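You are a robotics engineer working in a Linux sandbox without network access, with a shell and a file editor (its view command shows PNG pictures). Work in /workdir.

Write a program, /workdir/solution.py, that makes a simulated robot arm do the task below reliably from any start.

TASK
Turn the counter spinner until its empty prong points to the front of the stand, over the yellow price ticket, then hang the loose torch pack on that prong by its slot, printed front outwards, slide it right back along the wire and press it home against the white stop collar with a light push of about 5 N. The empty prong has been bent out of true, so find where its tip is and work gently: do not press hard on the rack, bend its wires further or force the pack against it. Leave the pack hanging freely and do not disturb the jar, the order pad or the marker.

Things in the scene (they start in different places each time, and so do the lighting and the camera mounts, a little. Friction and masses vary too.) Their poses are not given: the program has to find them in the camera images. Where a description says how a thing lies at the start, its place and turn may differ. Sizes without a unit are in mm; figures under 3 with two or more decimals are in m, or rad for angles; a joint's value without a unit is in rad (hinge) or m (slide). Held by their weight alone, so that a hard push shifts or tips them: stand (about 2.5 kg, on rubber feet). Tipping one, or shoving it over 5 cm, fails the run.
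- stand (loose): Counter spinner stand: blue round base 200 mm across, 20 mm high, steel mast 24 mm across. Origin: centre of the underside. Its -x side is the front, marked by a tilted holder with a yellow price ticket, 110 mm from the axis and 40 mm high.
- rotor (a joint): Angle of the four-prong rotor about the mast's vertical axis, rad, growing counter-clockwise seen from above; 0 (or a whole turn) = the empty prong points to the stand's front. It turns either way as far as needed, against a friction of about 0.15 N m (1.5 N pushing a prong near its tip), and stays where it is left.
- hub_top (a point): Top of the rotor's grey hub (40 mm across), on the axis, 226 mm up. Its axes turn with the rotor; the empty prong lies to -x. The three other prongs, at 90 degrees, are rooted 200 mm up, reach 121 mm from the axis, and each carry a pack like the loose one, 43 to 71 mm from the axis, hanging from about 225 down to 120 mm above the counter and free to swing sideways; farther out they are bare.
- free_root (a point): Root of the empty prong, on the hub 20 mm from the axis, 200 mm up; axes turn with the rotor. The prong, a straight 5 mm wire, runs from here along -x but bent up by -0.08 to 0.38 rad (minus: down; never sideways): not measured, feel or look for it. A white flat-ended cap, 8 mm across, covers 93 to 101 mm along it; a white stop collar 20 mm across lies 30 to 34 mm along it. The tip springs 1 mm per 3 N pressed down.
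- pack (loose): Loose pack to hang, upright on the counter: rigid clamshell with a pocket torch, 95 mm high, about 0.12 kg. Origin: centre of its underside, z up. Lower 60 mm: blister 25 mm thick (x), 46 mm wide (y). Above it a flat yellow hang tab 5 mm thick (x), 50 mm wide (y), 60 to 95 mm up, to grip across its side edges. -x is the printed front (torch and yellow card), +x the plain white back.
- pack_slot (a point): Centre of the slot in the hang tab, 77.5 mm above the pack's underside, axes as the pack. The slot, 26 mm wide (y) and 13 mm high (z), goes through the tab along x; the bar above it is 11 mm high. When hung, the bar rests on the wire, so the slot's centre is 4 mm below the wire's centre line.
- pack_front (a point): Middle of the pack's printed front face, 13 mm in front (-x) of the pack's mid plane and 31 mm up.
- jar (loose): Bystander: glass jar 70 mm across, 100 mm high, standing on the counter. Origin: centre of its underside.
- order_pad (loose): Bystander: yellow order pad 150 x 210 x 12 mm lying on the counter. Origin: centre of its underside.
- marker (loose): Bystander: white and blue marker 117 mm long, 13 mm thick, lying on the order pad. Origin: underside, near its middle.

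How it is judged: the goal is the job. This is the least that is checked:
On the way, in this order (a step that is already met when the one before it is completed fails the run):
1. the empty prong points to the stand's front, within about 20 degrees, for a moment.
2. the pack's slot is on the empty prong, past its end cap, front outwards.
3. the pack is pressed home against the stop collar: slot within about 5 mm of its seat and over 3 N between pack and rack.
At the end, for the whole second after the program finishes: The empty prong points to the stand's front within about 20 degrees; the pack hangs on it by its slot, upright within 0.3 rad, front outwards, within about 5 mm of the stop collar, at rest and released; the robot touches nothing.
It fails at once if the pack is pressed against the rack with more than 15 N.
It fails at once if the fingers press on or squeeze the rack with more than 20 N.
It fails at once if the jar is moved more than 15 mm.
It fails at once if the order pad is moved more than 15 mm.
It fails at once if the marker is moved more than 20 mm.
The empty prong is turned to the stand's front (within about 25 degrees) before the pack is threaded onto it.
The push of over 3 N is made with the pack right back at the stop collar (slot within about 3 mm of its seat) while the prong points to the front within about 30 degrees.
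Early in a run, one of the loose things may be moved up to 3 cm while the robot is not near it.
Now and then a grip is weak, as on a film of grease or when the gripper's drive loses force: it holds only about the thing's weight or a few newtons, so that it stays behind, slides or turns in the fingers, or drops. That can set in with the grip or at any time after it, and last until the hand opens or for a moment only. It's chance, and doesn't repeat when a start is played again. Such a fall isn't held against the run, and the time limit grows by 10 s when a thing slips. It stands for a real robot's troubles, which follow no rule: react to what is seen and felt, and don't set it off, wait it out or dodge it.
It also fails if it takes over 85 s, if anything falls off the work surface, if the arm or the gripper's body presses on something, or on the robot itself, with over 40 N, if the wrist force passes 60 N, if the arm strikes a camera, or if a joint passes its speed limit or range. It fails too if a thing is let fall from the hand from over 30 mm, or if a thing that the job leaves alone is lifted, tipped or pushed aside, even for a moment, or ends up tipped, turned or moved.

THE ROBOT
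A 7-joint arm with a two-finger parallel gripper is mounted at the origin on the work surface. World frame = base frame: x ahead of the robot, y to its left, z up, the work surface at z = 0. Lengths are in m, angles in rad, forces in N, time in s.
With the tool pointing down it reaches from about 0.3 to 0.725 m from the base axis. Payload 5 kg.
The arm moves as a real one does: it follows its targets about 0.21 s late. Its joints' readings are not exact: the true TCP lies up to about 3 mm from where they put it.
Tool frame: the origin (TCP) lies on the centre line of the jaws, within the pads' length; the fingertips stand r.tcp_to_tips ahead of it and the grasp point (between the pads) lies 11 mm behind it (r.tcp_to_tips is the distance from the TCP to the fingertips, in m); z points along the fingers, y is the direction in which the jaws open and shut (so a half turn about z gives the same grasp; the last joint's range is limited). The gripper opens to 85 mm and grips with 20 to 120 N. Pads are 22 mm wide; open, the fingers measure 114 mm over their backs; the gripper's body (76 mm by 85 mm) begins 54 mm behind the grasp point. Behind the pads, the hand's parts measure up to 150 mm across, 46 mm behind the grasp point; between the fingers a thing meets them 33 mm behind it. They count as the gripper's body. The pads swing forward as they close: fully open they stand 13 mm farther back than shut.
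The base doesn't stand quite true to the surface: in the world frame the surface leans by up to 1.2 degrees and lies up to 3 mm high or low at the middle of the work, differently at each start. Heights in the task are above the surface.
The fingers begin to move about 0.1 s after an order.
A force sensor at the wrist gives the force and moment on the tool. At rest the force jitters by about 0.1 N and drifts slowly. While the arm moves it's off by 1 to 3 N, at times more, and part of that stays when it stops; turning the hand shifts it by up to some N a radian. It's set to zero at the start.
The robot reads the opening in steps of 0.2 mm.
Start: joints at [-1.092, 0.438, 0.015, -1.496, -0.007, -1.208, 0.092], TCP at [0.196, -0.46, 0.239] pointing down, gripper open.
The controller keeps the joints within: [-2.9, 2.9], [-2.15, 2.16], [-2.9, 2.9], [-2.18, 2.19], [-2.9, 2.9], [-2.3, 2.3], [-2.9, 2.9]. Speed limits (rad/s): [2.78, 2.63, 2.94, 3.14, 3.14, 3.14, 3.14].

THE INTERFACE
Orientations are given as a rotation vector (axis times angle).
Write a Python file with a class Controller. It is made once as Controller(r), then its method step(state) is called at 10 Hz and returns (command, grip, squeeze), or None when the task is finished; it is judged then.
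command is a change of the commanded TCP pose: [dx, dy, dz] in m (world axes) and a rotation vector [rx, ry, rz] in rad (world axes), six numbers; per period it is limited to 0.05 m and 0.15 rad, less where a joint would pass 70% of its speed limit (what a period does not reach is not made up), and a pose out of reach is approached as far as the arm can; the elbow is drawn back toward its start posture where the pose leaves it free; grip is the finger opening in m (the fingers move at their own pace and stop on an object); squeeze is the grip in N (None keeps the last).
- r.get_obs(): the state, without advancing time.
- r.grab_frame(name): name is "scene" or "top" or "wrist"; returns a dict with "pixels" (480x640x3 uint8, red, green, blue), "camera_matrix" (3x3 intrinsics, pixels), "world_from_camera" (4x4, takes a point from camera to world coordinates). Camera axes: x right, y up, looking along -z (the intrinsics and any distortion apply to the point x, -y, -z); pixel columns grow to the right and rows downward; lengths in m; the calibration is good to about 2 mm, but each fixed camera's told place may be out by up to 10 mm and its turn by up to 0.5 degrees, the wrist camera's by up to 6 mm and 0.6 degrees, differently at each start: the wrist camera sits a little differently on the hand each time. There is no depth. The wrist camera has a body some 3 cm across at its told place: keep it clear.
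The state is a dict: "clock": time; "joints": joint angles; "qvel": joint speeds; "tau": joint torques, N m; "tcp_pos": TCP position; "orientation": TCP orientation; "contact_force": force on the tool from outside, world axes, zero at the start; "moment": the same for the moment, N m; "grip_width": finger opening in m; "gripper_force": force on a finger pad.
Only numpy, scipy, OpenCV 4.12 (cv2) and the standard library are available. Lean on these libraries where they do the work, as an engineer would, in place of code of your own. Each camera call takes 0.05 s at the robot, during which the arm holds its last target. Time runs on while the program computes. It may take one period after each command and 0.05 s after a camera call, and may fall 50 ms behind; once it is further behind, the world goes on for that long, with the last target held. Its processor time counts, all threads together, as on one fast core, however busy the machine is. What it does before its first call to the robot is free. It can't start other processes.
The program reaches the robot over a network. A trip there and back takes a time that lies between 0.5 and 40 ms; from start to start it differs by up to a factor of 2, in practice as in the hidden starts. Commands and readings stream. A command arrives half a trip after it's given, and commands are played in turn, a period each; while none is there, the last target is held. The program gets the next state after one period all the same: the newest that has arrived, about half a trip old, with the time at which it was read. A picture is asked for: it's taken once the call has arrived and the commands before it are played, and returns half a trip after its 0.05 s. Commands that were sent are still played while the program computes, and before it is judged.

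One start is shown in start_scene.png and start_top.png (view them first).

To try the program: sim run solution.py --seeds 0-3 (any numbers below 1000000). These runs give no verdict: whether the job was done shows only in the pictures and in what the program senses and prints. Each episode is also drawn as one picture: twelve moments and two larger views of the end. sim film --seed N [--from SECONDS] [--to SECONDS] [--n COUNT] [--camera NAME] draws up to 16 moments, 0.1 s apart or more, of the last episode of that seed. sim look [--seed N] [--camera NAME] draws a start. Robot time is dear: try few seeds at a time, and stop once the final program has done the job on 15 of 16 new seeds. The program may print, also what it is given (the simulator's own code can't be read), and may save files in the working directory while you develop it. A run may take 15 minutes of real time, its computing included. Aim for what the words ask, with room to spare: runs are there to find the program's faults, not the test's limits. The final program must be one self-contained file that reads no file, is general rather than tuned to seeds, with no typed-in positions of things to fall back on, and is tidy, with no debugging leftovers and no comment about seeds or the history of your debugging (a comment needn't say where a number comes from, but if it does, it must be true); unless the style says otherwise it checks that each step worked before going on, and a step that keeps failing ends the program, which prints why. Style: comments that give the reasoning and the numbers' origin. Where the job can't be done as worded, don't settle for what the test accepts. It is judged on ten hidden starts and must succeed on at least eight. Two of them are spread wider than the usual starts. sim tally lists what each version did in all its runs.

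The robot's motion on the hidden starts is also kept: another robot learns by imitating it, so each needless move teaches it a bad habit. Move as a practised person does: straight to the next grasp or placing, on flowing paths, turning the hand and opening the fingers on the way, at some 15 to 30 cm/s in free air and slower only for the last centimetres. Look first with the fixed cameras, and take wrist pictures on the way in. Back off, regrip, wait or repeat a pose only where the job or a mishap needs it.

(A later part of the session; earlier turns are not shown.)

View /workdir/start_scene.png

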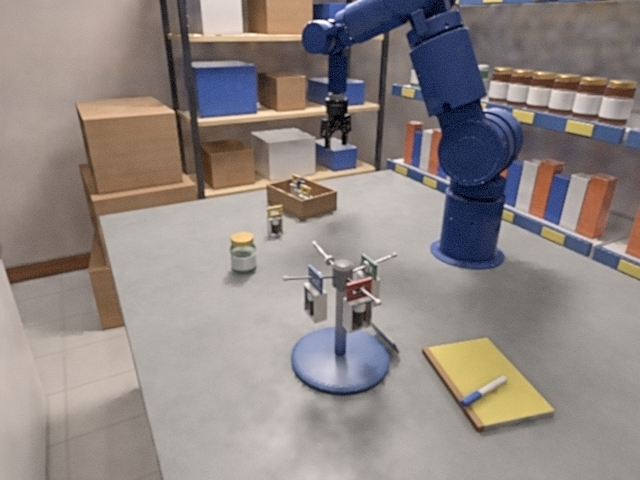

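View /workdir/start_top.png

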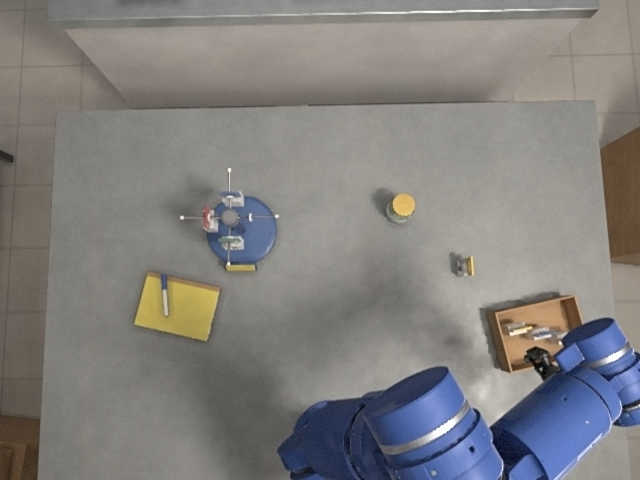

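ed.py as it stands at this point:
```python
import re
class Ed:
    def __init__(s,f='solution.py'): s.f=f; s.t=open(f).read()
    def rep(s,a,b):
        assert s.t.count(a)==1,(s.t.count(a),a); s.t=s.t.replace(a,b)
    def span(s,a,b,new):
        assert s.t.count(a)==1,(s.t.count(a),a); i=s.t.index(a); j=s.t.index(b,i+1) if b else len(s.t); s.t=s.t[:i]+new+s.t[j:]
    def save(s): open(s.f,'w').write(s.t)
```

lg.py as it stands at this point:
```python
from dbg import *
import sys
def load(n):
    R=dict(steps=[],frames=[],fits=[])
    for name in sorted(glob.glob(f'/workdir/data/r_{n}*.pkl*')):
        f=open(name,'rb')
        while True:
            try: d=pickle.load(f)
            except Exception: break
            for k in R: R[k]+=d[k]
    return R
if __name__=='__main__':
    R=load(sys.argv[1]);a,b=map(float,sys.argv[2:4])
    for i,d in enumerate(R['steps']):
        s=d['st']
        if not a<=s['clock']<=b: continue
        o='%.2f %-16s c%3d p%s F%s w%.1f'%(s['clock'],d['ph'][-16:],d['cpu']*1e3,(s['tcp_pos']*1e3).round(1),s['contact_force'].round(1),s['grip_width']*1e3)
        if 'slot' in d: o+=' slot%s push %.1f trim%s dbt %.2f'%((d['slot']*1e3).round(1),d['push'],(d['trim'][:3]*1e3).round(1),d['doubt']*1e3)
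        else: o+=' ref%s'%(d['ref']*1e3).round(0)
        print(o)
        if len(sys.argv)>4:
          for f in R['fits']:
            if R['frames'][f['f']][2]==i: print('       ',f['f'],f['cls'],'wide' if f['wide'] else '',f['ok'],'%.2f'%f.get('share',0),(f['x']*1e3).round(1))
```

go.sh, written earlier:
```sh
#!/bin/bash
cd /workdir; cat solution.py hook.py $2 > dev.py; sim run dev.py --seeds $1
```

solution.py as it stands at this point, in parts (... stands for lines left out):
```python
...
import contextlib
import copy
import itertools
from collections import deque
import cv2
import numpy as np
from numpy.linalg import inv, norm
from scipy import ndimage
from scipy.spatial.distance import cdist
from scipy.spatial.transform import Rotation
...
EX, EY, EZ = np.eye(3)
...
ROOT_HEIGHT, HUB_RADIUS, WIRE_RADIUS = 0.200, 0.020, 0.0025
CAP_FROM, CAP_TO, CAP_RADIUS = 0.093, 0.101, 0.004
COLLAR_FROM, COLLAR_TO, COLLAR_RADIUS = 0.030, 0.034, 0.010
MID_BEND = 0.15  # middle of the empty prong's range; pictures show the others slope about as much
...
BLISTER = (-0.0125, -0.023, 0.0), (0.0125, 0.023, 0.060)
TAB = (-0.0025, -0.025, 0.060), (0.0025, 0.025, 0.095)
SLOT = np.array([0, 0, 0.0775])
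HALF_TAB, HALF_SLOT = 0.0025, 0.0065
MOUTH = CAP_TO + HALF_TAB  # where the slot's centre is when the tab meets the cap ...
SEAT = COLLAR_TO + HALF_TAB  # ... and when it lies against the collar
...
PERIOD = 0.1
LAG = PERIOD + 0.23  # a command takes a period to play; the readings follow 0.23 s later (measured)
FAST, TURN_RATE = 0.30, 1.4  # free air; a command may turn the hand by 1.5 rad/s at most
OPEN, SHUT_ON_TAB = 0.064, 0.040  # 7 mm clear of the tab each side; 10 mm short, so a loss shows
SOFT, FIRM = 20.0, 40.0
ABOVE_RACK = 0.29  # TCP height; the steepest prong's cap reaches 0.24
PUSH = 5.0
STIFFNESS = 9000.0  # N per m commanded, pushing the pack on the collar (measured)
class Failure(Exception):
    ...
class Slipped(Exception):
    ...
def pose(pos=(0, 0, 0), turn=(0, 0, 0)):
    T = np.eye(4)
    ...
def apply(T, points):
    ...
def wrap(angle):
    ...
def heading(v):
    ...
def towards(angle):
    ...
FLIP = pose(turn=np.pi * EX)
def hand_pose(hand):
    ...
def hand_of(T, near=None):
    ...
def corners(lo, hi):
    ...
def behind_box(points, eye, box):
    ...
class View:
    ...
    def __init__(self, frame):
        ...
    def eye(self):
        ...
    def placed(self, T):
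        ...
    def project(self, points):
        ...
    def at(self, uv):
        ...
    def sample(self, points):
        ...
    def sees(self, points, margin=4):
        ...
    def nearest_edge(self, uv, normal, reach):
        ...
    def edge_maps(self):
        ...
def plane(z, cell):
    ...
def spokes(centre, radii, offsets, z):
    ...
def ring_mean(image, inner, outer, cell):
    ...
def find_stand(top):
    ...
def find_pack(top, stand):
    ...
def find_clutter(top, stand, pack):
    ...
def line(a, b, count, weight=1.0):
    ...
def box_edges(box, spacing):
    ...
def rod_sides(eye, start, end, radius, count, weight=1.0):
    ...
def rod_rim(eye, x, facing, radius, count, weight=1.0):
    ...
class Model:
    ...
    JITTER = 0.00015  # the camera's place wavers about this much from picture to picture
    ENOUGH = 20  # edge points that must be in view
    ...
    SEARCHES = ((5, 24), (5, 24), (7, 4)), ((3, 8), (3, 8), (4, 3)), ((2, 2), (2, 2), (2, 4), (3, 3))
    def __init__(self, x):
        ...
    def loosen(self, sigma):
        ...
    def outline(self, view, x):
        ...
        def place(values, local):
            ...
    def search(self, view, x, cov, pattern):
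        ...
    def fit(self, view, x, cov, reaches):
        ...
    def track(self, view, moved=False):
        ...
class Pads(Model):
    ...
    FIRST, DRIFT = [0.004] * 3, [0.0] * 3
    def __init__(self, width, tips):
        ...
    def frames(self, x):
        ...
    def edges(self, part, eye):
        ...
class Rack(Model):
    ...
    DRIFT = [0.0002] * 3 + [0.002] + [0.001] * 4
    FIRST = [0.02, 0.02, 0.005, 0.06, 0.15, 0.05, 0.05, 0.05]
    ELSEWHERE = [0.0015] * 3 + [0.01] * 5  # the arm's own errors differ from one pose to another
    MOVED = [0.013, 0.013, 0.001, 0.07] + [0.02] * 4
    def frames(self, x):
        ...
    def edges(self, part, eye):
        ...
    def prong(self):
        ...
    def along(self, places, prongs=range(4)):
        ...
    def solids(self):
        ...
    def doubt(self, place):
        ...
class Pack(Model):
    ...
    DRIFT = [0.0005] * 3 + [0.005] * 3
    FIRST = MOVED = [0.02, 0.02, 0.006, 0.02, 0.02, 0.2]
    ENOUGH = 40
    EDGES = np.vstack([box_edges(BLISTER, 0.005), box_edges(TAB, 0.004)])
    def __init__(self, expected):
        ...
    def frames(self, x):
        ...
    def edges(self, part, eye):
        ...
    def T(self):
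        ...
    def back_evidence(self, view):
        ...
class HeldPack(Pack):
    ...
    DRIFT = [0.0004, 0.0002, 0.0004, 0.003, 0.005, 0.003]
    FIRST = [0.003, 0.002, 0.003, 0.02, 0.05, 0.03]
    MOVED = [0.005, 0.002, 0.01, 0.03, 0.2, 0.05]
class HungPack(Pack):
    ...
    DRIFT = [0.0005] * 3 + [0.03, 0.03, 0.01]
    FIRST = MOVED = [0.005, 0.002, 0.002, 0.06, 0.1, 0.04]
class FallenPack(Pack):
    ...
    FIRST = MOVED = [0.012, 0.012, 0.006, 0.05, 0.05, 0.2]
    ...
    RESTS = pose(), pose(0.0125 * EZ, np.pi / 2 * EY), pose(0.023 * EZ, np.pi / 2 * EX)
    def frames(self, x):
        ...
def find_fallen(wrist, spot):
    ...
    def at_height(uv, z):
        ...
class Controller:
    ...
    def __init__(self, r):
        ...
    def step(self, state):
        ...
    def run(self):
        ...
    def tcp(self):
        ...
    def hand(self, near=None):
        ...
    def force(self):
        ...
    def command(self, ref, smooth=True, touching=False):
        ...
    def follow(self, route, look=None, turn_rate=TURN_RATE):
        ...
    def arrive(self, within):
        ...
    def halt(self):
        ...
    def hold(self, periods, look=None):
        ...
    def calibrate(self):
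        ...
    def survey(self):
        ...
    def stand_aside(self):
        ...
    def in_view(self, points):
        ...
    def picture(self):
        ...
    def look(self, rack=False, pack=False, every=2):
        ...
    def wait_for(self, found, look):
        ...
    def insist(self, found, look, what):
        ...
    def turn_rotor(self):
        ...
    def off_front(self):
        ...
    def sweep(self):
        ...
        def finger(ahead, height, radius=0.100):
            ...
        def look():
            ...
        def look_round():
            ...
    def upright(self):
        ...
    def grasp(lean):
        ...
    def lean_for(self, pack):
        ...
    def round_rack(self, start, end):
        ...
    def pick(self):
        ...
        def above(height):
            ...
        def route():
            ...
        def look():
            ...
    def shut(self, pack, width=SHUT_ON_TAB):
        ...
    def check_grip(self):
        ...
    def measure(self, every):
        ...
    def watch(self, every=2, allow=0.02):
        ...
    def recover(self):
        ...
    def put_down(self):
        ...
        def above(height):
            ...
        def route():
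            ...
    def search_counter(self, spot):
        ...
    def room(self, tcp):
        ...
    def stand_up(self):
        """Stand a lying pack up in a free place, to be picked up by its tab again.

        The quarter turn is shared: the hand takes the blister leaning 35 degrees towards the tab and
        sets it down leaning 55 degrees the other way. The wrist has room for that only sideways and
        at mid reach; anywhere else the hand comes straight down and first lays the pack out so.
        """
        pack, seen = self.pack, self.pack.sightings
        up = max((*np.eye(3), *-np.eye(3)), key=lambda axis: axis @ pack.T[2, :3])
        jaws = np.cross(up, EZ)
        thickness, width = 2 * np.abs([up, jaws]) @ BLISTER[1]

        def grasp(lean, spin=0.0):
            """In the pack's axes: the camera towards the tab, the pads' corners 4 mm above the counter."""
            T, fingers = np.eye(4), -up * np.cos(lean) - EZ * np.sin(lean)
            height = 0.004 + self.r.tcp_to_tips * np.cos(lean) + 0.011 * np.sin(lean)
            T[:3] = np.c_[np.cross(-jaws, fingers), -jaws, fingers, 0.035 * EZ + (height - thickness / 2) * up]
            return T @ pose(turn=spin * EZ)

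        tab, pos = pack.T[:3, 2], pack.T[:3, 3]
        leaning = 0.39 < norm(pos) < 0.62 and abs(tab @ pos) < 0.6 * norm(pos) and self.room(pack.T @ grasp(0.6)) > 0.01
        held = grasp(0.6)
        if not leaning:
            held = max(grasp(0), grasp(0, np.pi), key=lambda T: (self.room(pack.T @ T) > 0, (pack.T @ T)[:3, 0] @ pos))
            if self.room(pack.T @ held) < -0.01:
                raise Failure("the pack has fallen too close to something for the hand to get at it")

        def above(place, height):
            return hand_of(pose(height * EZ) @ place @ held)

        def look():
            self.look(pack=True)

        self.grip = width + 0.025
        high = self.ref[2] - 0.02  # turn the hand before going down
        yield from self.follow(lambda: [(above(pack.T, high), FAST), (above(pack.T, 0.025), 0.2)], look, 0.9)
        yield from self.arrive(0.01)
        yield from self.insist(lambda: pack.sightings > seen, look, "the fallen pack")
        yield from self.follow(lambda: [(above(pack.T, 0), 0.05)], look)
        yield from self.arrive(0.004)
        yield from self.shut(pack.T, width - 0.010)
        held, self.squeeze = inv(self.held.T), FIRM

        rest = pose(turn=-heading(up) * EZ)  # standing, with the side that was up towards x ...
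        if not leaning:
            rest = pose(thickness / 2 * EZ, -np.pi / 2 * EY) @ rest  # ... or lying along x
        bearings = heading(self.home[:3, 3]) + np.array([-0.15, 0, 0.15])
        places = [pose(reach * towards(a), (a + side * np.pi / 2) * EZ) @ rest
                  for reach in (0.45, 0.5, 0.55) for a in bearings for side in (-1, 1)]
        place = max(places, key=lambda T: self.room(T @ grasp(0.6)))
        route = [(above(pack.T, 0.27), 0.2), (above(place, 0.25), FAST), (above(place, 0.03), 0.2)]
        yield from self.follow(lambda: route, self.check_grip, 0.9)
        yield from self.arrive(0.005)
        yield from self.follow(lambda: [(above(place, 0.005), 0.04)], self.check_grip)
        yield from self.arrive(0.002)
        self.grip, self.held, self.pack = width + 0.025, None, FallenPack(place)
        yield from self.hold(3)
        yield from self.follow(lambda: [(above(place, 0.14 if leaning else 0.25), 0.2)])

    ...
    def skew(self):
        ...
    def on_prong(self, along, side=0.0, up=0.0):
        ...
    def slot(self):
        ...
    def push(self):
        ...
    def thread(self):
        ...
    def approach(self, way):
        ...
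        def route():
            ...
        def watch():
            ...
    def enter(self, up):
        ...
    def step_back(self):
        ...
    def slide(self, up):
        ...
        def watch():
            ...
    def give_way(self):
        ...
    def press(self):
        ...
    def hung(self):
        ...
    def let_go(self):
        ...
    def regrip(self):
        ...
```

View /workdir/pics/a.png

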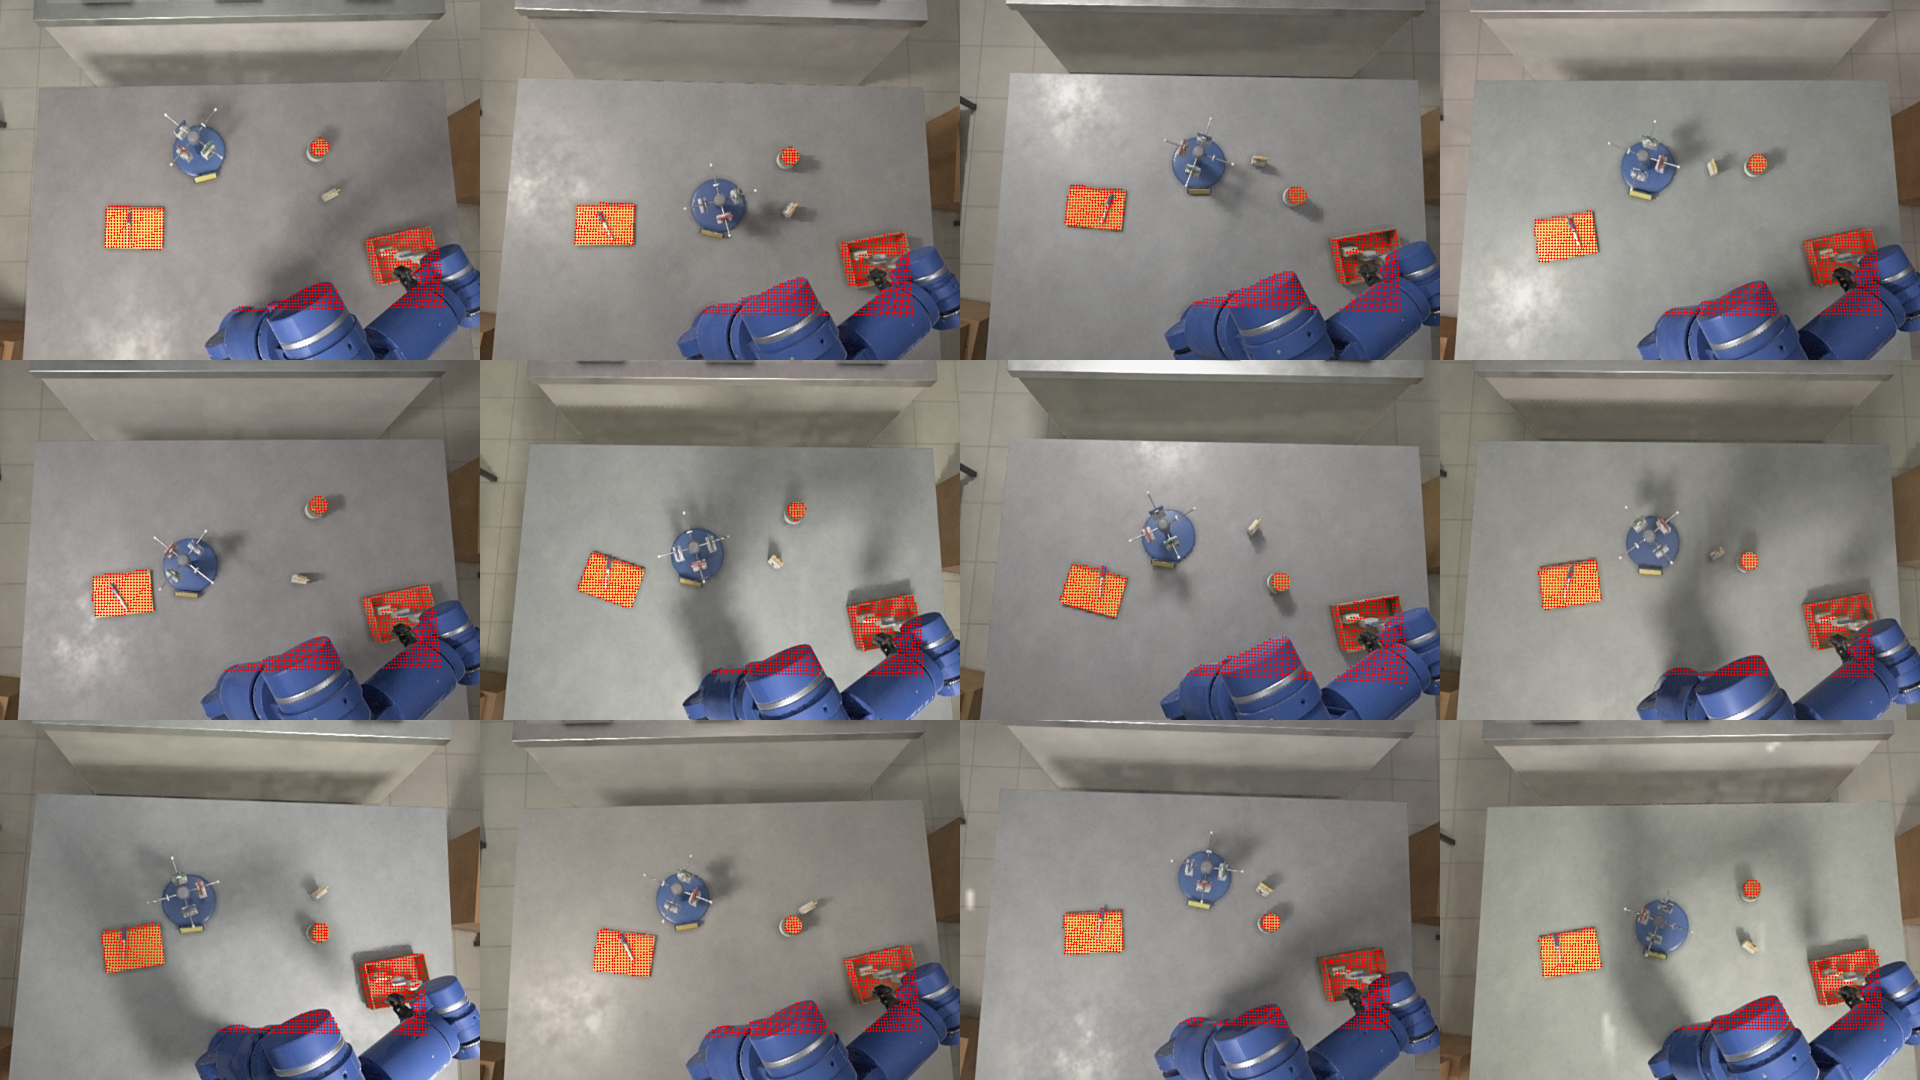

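```bash
cd /workdir && python3 - <<'E'
from ed import Ed
e=Ed()
e.rep("np.array([-0.15, 0, 0.15])","np.linspace(-0.4, 0.4, 9)")
e.rep("for reach in (0.45, 0.5, 0.55)","for reach in (0.42, 0.48, 0.55)")
e.rep("place = max(places, key=lambda T: self.room(T @ grasp(0.6)))","place = max(places, key=lambda T: (min(self.room(T @ grasp(0.6)), 0.05), -norm(T[:3, 3] - pos)))")
e.save()
E
sed -i "s/n={.*/n={'475':5,'586':22,'559':36}.get(s._name[:3],28)/" f2.py; ./go.sh 2,9,4 f2.py
```

```text
seed 2: ran (54.88 s, 0.42 s of it while the program computed)
  peaks (forces smoothed over 0.04 s; joint_speed as a share of its limit): {'wrist_N': 5.12, 'joint_speed': 0.65}
  printed:
    475_016
    The pack has slipped in the fingers.
    The pack has fallen: looking for it.
    The pack hangs against the collar.
      sweep@0.0 pick@7.0 thread@10.8 approach@11.2 put_down@11.6 recover@11.8 search_counter@12.6 stand_up@14.2 pick@40.3 thread@43.7 approach@44.1 enter@47.7 slide@49.0 press@50.6 let_go@52.1 end@53.6
    bend 0.257 rotor err -0.9 back -1.48 end slot [-1.1 -0.1 -3.8] tilt 0.06 Fmax {'sweep': 4.0, 'thread/f': 2.0, 'enter': 1.8, 'slide': 2.0, 'let_go': 5.2} gf [44. 44.] mouth [[-0.6, -0.0], [0.1, -0.0], [0.4, 0.3]] seat [[38.6, 0.3, -2.1]] maxpush 5.4
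seed 9: stopped at 41.53 s: the arm or the gripper's body pressed on something with over 40 N (arm wrist1 on prong_c2) (41.53 s, 0.77 s of it while the program computed)
  peaks (forces smoothed over 0.04 s; joint_speed as a share of its limit): {'wrist_N': 9.37, 'joint_speed': 0.58}
  printed:
    586_157
    The pack has slipped in the fingers.
    The pack has fallen: looking for it.
seed 4: ran (19.62 s, 0.56 s of it while the program computed)
  peaks (forces smoothed over 0.04 s; joint_speed as a share of its limit): {'wrist_N': 9.62, 'joint_speed': 0.2}
  printed:
    514_121
    The pack has slipped in the fingers.
    The pack has fallen: looking for it.
    Giving up: the wrist camera cannot find which face is the front
      sweep@0.0 pick@7.6 thread@10.5 approach@10.9 put_down@14.2 recover@14.4 search_counter@14.7 pick@15.7 end@18.3
    bend 0.108 rotor err 6.2 back 0.00 end slot [  23.2  -23.5 -121. ] tilt 0.11 Fmax {'sweep': 9.2, 'thread/f': 1.8, 'enter': 0.0, 'slide': 0.0, 'let_go': 0.0} gf [10. 45.] mouth [] seat [] maxpush 0.0
seed 2 drawn, picture: /workdir/pics/film_50_2.png
seed 4 drawn, picture: /workdir/pics/film_50_4.png
seed 9 drawn, picture: /workdir/pics/film_50_9.png
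3 run
```

```bash
cd /workdir && export OPENBLAS_NUM_THREADS=1; python3 -c "
from lg import *
import solution as S
for n in ('586_157','514_121'):
  R=load(n)
  print(R['steps'][-1]['rack'].round(3))
  for d in R['steps'][::6]:
    s=d['st']
    if 'stand_up' in d['ph'] or s['clock']>13: print('%.1f'%s['clock'],d['ph'][-15:],s['joints'].round(2),'ref',d['ref'].round(2),'gf %.0f'%s['gripper_force'],s['contact_force'].round())
  print([(i,round(R['steps'][min(f[2],len(R['steps'])-1)]['st']['clock'],1)) for i,f in enumerate(R['frames'])][22:])
"; python3 lg.py 514_121 3 7.5 | cut -c1-150|awk 'NR%2'; sim film --seed 9 --from 26.5 --to 41.5 --n 16
```

View /workdir/pics/film_50_9.png

View /workdir/pics/film_50_4.png

```text
[0.567 0.179 0.197 3.264 0.365 0.218 0.076 0.122]
13.5 approach/follow [ 0.13  0.48  0.06 -1.42 -0.01 -1.52  0.04] ref [0.41 0.11 0.24 0.13 0.31 0.01] gf 42 [-0.  1. -1.]
14.3 _counter/follow [ 0.17  0.48  0.08 -1.43  0.   -1.52  0.09] ref [0.43 0.02 0.27 0.19 0.26 0.01] gf 0 [-1.  1. -1.]
14.9 _counter/arrive [ 0.16  0.38  0.05 -1.46 -0.02 -1.47  0.03] ref [0.41 0.09 0.29 0.19 0.   0.  ] gf 0 [ 1. -0.  1.]
15.8 stand_up/follow [ 0.32  0.2  -0.   -1.69 -0.   -1.26  0.11] ref [ 0.31  0.06  0.28  0.34  0.01 -0.01] gf 0 [-1. -0.  0.]
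16.6 stand_up/follow [ 0.42  0.04 -0.07 -2.02  0.   -1.07  0.01] ref [ 0.31  0.06  0.16  0.34  0.01 -0.01] gf 0 [-1.  0. -0.]
17.4 stand_up/follow [ 0.52  0.3  -0.21 -2.17  0.1  -0.68 -0.1 ] ref [ 0.31  0.06  0.04  0.34  0.   -0.  ] gf 0 [-0. -1. -0.]
18.0 stand_up/follow [ 0.58  0.56 -0.3  -2.18  0.37 -0.46 -0.36] ref [ 0.31  0.06  0.03  0.34  0.   -0.  ] gf 0 [-0.  0. -0.]
18.7 stand_up/arrive [ 0.56  0.61 -0.3  -2.18  0.43 -0.41 -0.42] ref [ 0.31  0.06  0.01  0.34  0.   -0.  ] gf 0 [-0. -0. -0.]
19.3 stand_up/shut [ 0.55  0.65 -0.29 -2.17  0.47 -0.39 -0.46] ref [ 0.31  0.06  0.02  0.34  0.   -0.  ] gf 0 [-0. -0. -0.]
19.9 stand_up/follow [ 0.62  0.57 -0.37 -2.15  0.41 -0.5  -0.4 ] ref [ 0.31  0.06  0.14  0.34  0.   -0.  ] gf 47 [-0.  0. -2.]
20.5 stand_up/follow [ 0.82  0.34 -0.56 -2.01  0.24 -0.86 -0.21] ref [ 0.31  0.06  0.26  0.34  0.01 -0.  ] gf 47 [ 1. -0. -2.]
21.1 stand_up/follow [ 0.89  0.16 -0.6  -1.82  0.1  -1.18 -0.02] ref [ 0.33  0.03  0.28 -0.1   0.01 -0.  ] gf 47 [-0.  0. -1.]
21.7 stand_up/follow [ 0.74  0.2  -0.6  -1.76  0.13 -1.21  0.3 ] ref [ 0.35 -0.01  0.27 -0.64  0.    0.  ] gf 47 [-0.  0. -1.]
22.3 stand_up/follow [ 0.58  0.28 -0.61 -1.7   0.18 -1.21  0.67] ref [ 0.38 -0.05  0.27 -1.18  0.    0.  ] gf 47 [-1. -0. -2.]
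22.9 stand_up/follow [ 0.43  0.36 -0.61 -1.63  0.22 -1.21  1.06] ref [ 0.4  -0.09  0.26 -1.72  0.    0.  ] gf 47 [-0. -0. -2.]
23.5 stand_up/follow [ 0.29  0.44 -0.59 -1.57  0.26 -1.21  1.44] ref [ 0.41 -0.1   0.18 -1.89  0.    0.  ] gf 47 [-1. -1. -1.]
24.1 stand_up/follow [ 0.18  0.54 -0.46 -1.72  0.3  -0.94  1.49] ref [ 0.41 -0.1   0.06 -1.89  0.    0.  ] gf 47 [-0. -1. -2.]
24.7 stand_up/arrive [ 0.08  0.68 -0.32 -1.83  0.33 -0.67  1.45] ref [ 0.41 -0.1   0.04 -1.89  0.    0.  ] gf 47 [-0. -1. -2.]
25.3 stand_up/follow [ 0.04  0.7  -0.26 -1.86  0.3  -0.62  1.48] ref [ 0.41 -0.1   0.02 -1.89  0.    0.  ] gf 47 [-0. -1. -1.]
25.9 stand_up/hold [ 0.01  0.72 -0.21 -1.88  0.27 -0.57  1.5 ] ref [ 0.41 -0.1   0.02 -1.89  0.    0.  ] gf 47 [-1. -1. -2.]
26.5 stand_up/follow [-0.    0.71 -0.19 -1.89  0.24 -0.57  1.53] ref [ 0.41 -0.1   0.1  -1.89  0.    0.  ] gf 0 [ 0. -0. -0.]
27.1 stand_up/follow [ 0.02  0.51 -0.22 -1.83  0.16 -0.82  1.6 ] ref [ 0.41 -0.1   0.22 -1.89  0.    0.  ] gf 0 [ 1. -1. -1.]
27.7 stand_up/follow [ 0.03  0.33 -0.23 -1.67  0.09 -1.14  1.67] ref [ 0.41 -0.1   0.26 -1.62  0.05  0.  ] gf 0 [-1. -0. -0.]
28.5 stand_up/follow [-0.11  0.3  -0.11 -1.62  0.11 -1.24  1.22] ref [ 0.41 -0.1   0.26 -1.09  0.16  0.  ] gf 0 [-0. -1. -1.]
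29.3 stand_up/follow [-0.25  0.35  0.02 -1.54  0.12 -1.38  0.69] ref [ 0.41 -0.1   0.26 -0.56  0.26  0.01] gf 0 [-1. -1. -1.]
30.1 stand_up/follow [-0.29  0.44  0.15 -1.44  0.02 -1.54  0.27] ref [ 0.41 -0.1   0.26 -0.03  0.36  0.01] gf 0 [-0.  0. -0.]
30.9 stand_up/follow [-0.25  0.5   0.24 -1.4  -0.14 -1.64 -0.08] ref [ 0.41 -0.1   0.26  0.5   0.46  0.01] gf 0 [-0. -0.  0.]
31.5 stand_up/follow [-0.12  0.51  0.27 -1.47 -0.33 -1.64 -0.4 ] ref [ 0.41 -0.1   0.26  1.03  0.56  0.02] gf 0 [-1.  0.  0.]
32.1 stand_up/follow [ 0.05  0.44  0.25 -1.68 -0.52 -1.49 -0.67] ref [ 0.41 -0.1   0.2   1.28  0.61  0.02] gf 0 [-0.  1.  0.]
32.7 stand_up/follow [ 0.15  0.54  0.15 -1.84 -0.6  -1.22 -0.63] ref [ 0.41 -0.1   0.08  1.28  0.61  0.02] gf 0 [-1.  0. -1.]
33.3 stand_up/arrive [ 0.22  0.76  0.06 -1.89 -0.66 -0.98 -0.5 ] ref [ 0.41 -0.1   0.04  1.28  0.61  0.02] gf 0 [-1.  1. -1.]
34.1 stand_up/follow [ 0.27  0.84 -0.02 -1.89 -0.64 -0.9  -0.49] ref [ 0.41 -0.1   0.02  1.28  0.6   0.02] gf 0 [-1.  0. -0.]
34.7 stand_up/shut [ 0.3   0.88 -0.06 -1.87 -0.62 -0.85 -0.5 ] ref [ 0.41 -0.1   0.02  1.28  0.6   0.02] gf 0 [-1.  1. -0.]
35.3 stand_up/follow [ 0.32  0.84 -0.09 -1.86 -0.57 -0.88 -0.55] ref [ 0.41 -0.1   0.12  1.28  0.6   0.02] gf 44 [-1.  1. -2.]
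35.9 stand_up/follow [ 0.34  0.63 -0.1  -1.8  -0.49 -1.11 -0.71] ref [ 0.41 -0.1   0.24  1.28  0.6   0.02] gf 44 [-1.  1. -2.]
36.5 stand_up/follow [ 0.35  0.47 -0.12 -1.65 -0.44 -1.38 -0.85] ref [ 0.41 -0.1   0.29  0.97  0.46  0.02] gf 44 [-1.  0. -1.]
37.1 stand_up/follow [ 0.18  0.46 -0.15 -1.46 -0.22 -1.51 -0.79] ref [ 0.4  -0.11  0.29  0.49  0.22  0.01] gf 44 [-1.  1. -2.]
37.7 stand_up/follow [ 0.03  0.41 -0.21 -1.45  0.   -1.45 -0.56] ref [ 0.4  -0.12  0.29 -0.   -0.01  0.01] gf 44 [-0.  0. -1.]
38.3 stand_up/follow [ 0.03  0.27 -0.31 -1.62  0.1  -1.21 -0.2 ] ref [ 0.4  -0.13  0.29 -0.49 -0.25  0.01] gf 44 [-0.  0. -1.]
38.9 stand_up/follow [ 0.25  0.11 -0.4  -1.88 -0.1  -0.9   0.51] ref [ 0.39 -0.14  0.29 -0.97 -0.48  0.01] gf 44 [-1.  0. -1.]
39.5 stand_up/follow [ 0.56  0.12 -0.45 -2.05 -0.57 -0.84  1.55] ref [ 0.39 -0.15  0.29 -1.46 -0.71  0.  ] gf 44 [-0.  0. -2.]
40.1 stand_up/follow [ 0.64  0.42 -0.46 -1.92 -0.64 -1.1   2.13] ref [ 0.39 -0.16  0.29 -1.95 -0.95  0.  ] gf 44 [-0.  0. -2.]
40.7 stand_up/follow [ 0.52  0.74 -0.41 -1.65 -0.53 -1.37  2.35] ref [ 0.39 -0.17  0.18 -1.99 -0.97  0.  ] gf 44 [ 1. -1. -2.]
41.3 stand_up/follow [ 0.48  0.93 -0.35 -1.68 -0.52 -1.22  2.52] ref [ 0.39 -0.17  0.07 -1.99 -0.97  0.  ] gf 44 [-1. -0. -1.]
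[(22, 12.2), (23, 12.7), (24, 13.2), (25, 13.6), (26, 13.9), (27, 15.2), (28, 15.7), (29, 15.9), (30, 16.2), (31, 16.4), (32, 16.7), (33, 17.0), (34, 17.2), (35, 18.0), (36, 27.5), (37, 27.7), (38, 28.0), (39, 28.3), (40, 28.5), (41, 28.8), (42, 29.1), (43, 29.3), (44, 29.6), (45, 29.9), (46, 30.1), (47, 30.4), (48, 33.4), (49, 33.7), (50, 33.9)]
[0.508 0.128 0.201 3.054 0.108 0.184 0.156 0.149]
13.7 approach/follow [ 0.4   0.2   0.08 -1.94  0.01 -1.05  0.55] ref [ 0.36  0.14  0.2  -0.09  0.05  0.  ] gf 45 [ 0.  0. -1.]
14.4 recover/hold [ 0.41  0.26  0.05 -1.87  0.02 -1.05  0.54] ref [ 0.35  0.09  0.2  -0.19  0.04  0.  ] gf 0 [ 1. -0.  1.]
15.1 _counter/follow [ 0.37  0.19 -0.04 -1.9   0.04 -1.09  0.5 ] ref [ 0.36  0.11  0.29 -0.19  0.02  0.  ] gf 0 [ 0. -0. -1.]
15.7 pick/follow [ 0.45  0.13 -0.01 -1.76  0.01 -1.25  0.63] ref [ 0.39  0.13  0.28 -0.19  0.01 -0.  ] gf 0 [1. 0. 0.]
16.6 pick/follow [ 0.41  0.3  -0.01 -1.67  0.02 -1.21  0.58] ref [ 0.42  0.16  0.19 -0.2   0.1  -0.03] gf 0 [ 1. -2. -0.]
17.4 t/wait_for/hold [ 0.41  0.45  0.02 -1.64  0.03 -1.15  0.61] ref [ 0.42  0.16  0.19 -0.2   0.1  -0.03] gf 0 [ 1. -0.  0.]
18.1 t/wait_for/hold [ 0.42  0.45  0.02 -1.64  0.04 -1.14  0.61] ref [ 0.42  0.16  0.19 -0.2   0.1  -0.03] gf 0 [ 1. -0.  0.]
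[(22, 11.3), (23, 11.8), (24, 12.2), (25, 12.7), (26, 13.0), (27, 13.2), (28, 13.5), (29, 13.8), (30, 14.0), (31, 14.3), (32, 15.7), (33, 16.1), (34, 16.3), (35, 16.6), (36, 16.8), (37, 17.1), (38, 17.4), (39, 17.6), (40, 17.9), (41, 18.1)]
3.06 tor/sweep/follow c  2 p[497.2  85.8 320. ] F[ 1.4  0.3 -0.5] w0.0 ref[551. 181. 319. 231.   0.   0.]
3.32 tor/sweep/follow c  2 p[525.3 134.3 324.7] F[1.9 0.1 1.1] w0.0 ref[561. 201. 290. 231.   0.   0.]
3.58 tor/sweep/follow c  2 p[547.2 173.5 315.7] F[1.5 0.4 0.7] w0.0 ref[567. 214. 253. 231.   0.   0.]
3.84 tor/sweep/follow c  2 p[556.6 201.2 287.5] F[0.4 0.6 0.1] w0.0 ref[564. 220. 221. 231.   0.   0.]
4.11 tor/sweep/follow c  1 p[566.6 211.9 256.2] F[ 0.8 -0.2 -0.5] w0.0 ref[547. 221. 204. 231.   0.   0.]
4.38 tor/sweep/follow c  1 p[563.  217.3 224.5] F[ 0.8 -0.2 -0.4] w0.0 ref[528. 220. 204. 231.   0.   0.]
4.58 turn_rotor/sweep c  1 p[550.1 219.7 205.5] F[ 1.2  0.7 -0.8] w0.0 ref[499. 218. 204. 231.   0.   0.]
4.78 turn_rotor/sweep c  1 p[529.9 219.3 198.7] F[ 1.3 -0.2  0.2] w0.0 ref[471. 208. 204. 231.   0.   0.]
4.97 turn_rotor/sweep c  1 p[505.9 217.4 199.2] F[ 0.8  0.2 -0.1] w0.0 ref[447. 189. 204. 231.   0.   0.]
5.17 turn_rotor/sweep c  1 p[479.7 208.9 200.2] F[ 5.2 -0.5 -1. ] w0.0 ref[430. 165. 204. 231.   0.   0.]
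5.38 turn_rotor/sweep c  2 p[455.7 193.6 201.4] F[4.7 1.1 0. ] w0.0 ref[421. 137. 204. 231.   0.   0.]
5.58 turn_rotor/sweep c  1 p[436.6 172.3 202.1] F[4.7 2.  0.2] w-0.0 ref[421. 107. 204. 231.   0.   0.]
5.78 turn_rotor/sweep c  1 p[424.4 147.9 203.6] F[2.9 2.4 0.1] w-0.0 ref[429.  78. 204. 231.   0.   0.]
5.97 turn_rotor/sweep c  1 p[421.7 118.8 204.2] F[ 2.7  2.8 -0.2] w-0.0 ref[446.  53. 204. 231.   0.   0.]
6.17 turn_rotor/sweep c  1 p[425.2  89.8 204.6] F[ 0.8  3.2 -1.1] w-0.0 ref[469.  34. 204. 231.   0.   0.]
6.38 turn_rotor/sweep c  2 p[441.8  65.2 206.5] F[ 0.5  2.8 -0.5] w-0.0 ref[489.  25. 204. 231.   0.   0.]
6.58 rotor/sweep/hold c  1 p[462.3  44.6 206.1] F[ 0.3  3.9 -0. ] w-0.0 ref[489.  25. 204. 231.   0.   0.]
6.78 tor/sweep/follow c  1 p[480.2  32.5 204.8] F[0.8 8.8 2.6] w-0.0 ref[485.  27. 244. 231.   0.   0.]
6.97 tor/sweep/follow c  1 p[484.6  27.8 209.5] F[ 0.4 -0.4 -1.3] w-0.0 ref[487.  33. 292. 231.   0.   0.]
7.17 tor/sweep/follow c  1 p[484.6  26.8 232.2] F[ 0.7 -0.4 -0.5] w0.0 ref[488.  36. 320. 231.   0.   0.]
picture: /workdir/pics/part_2_9.png
```

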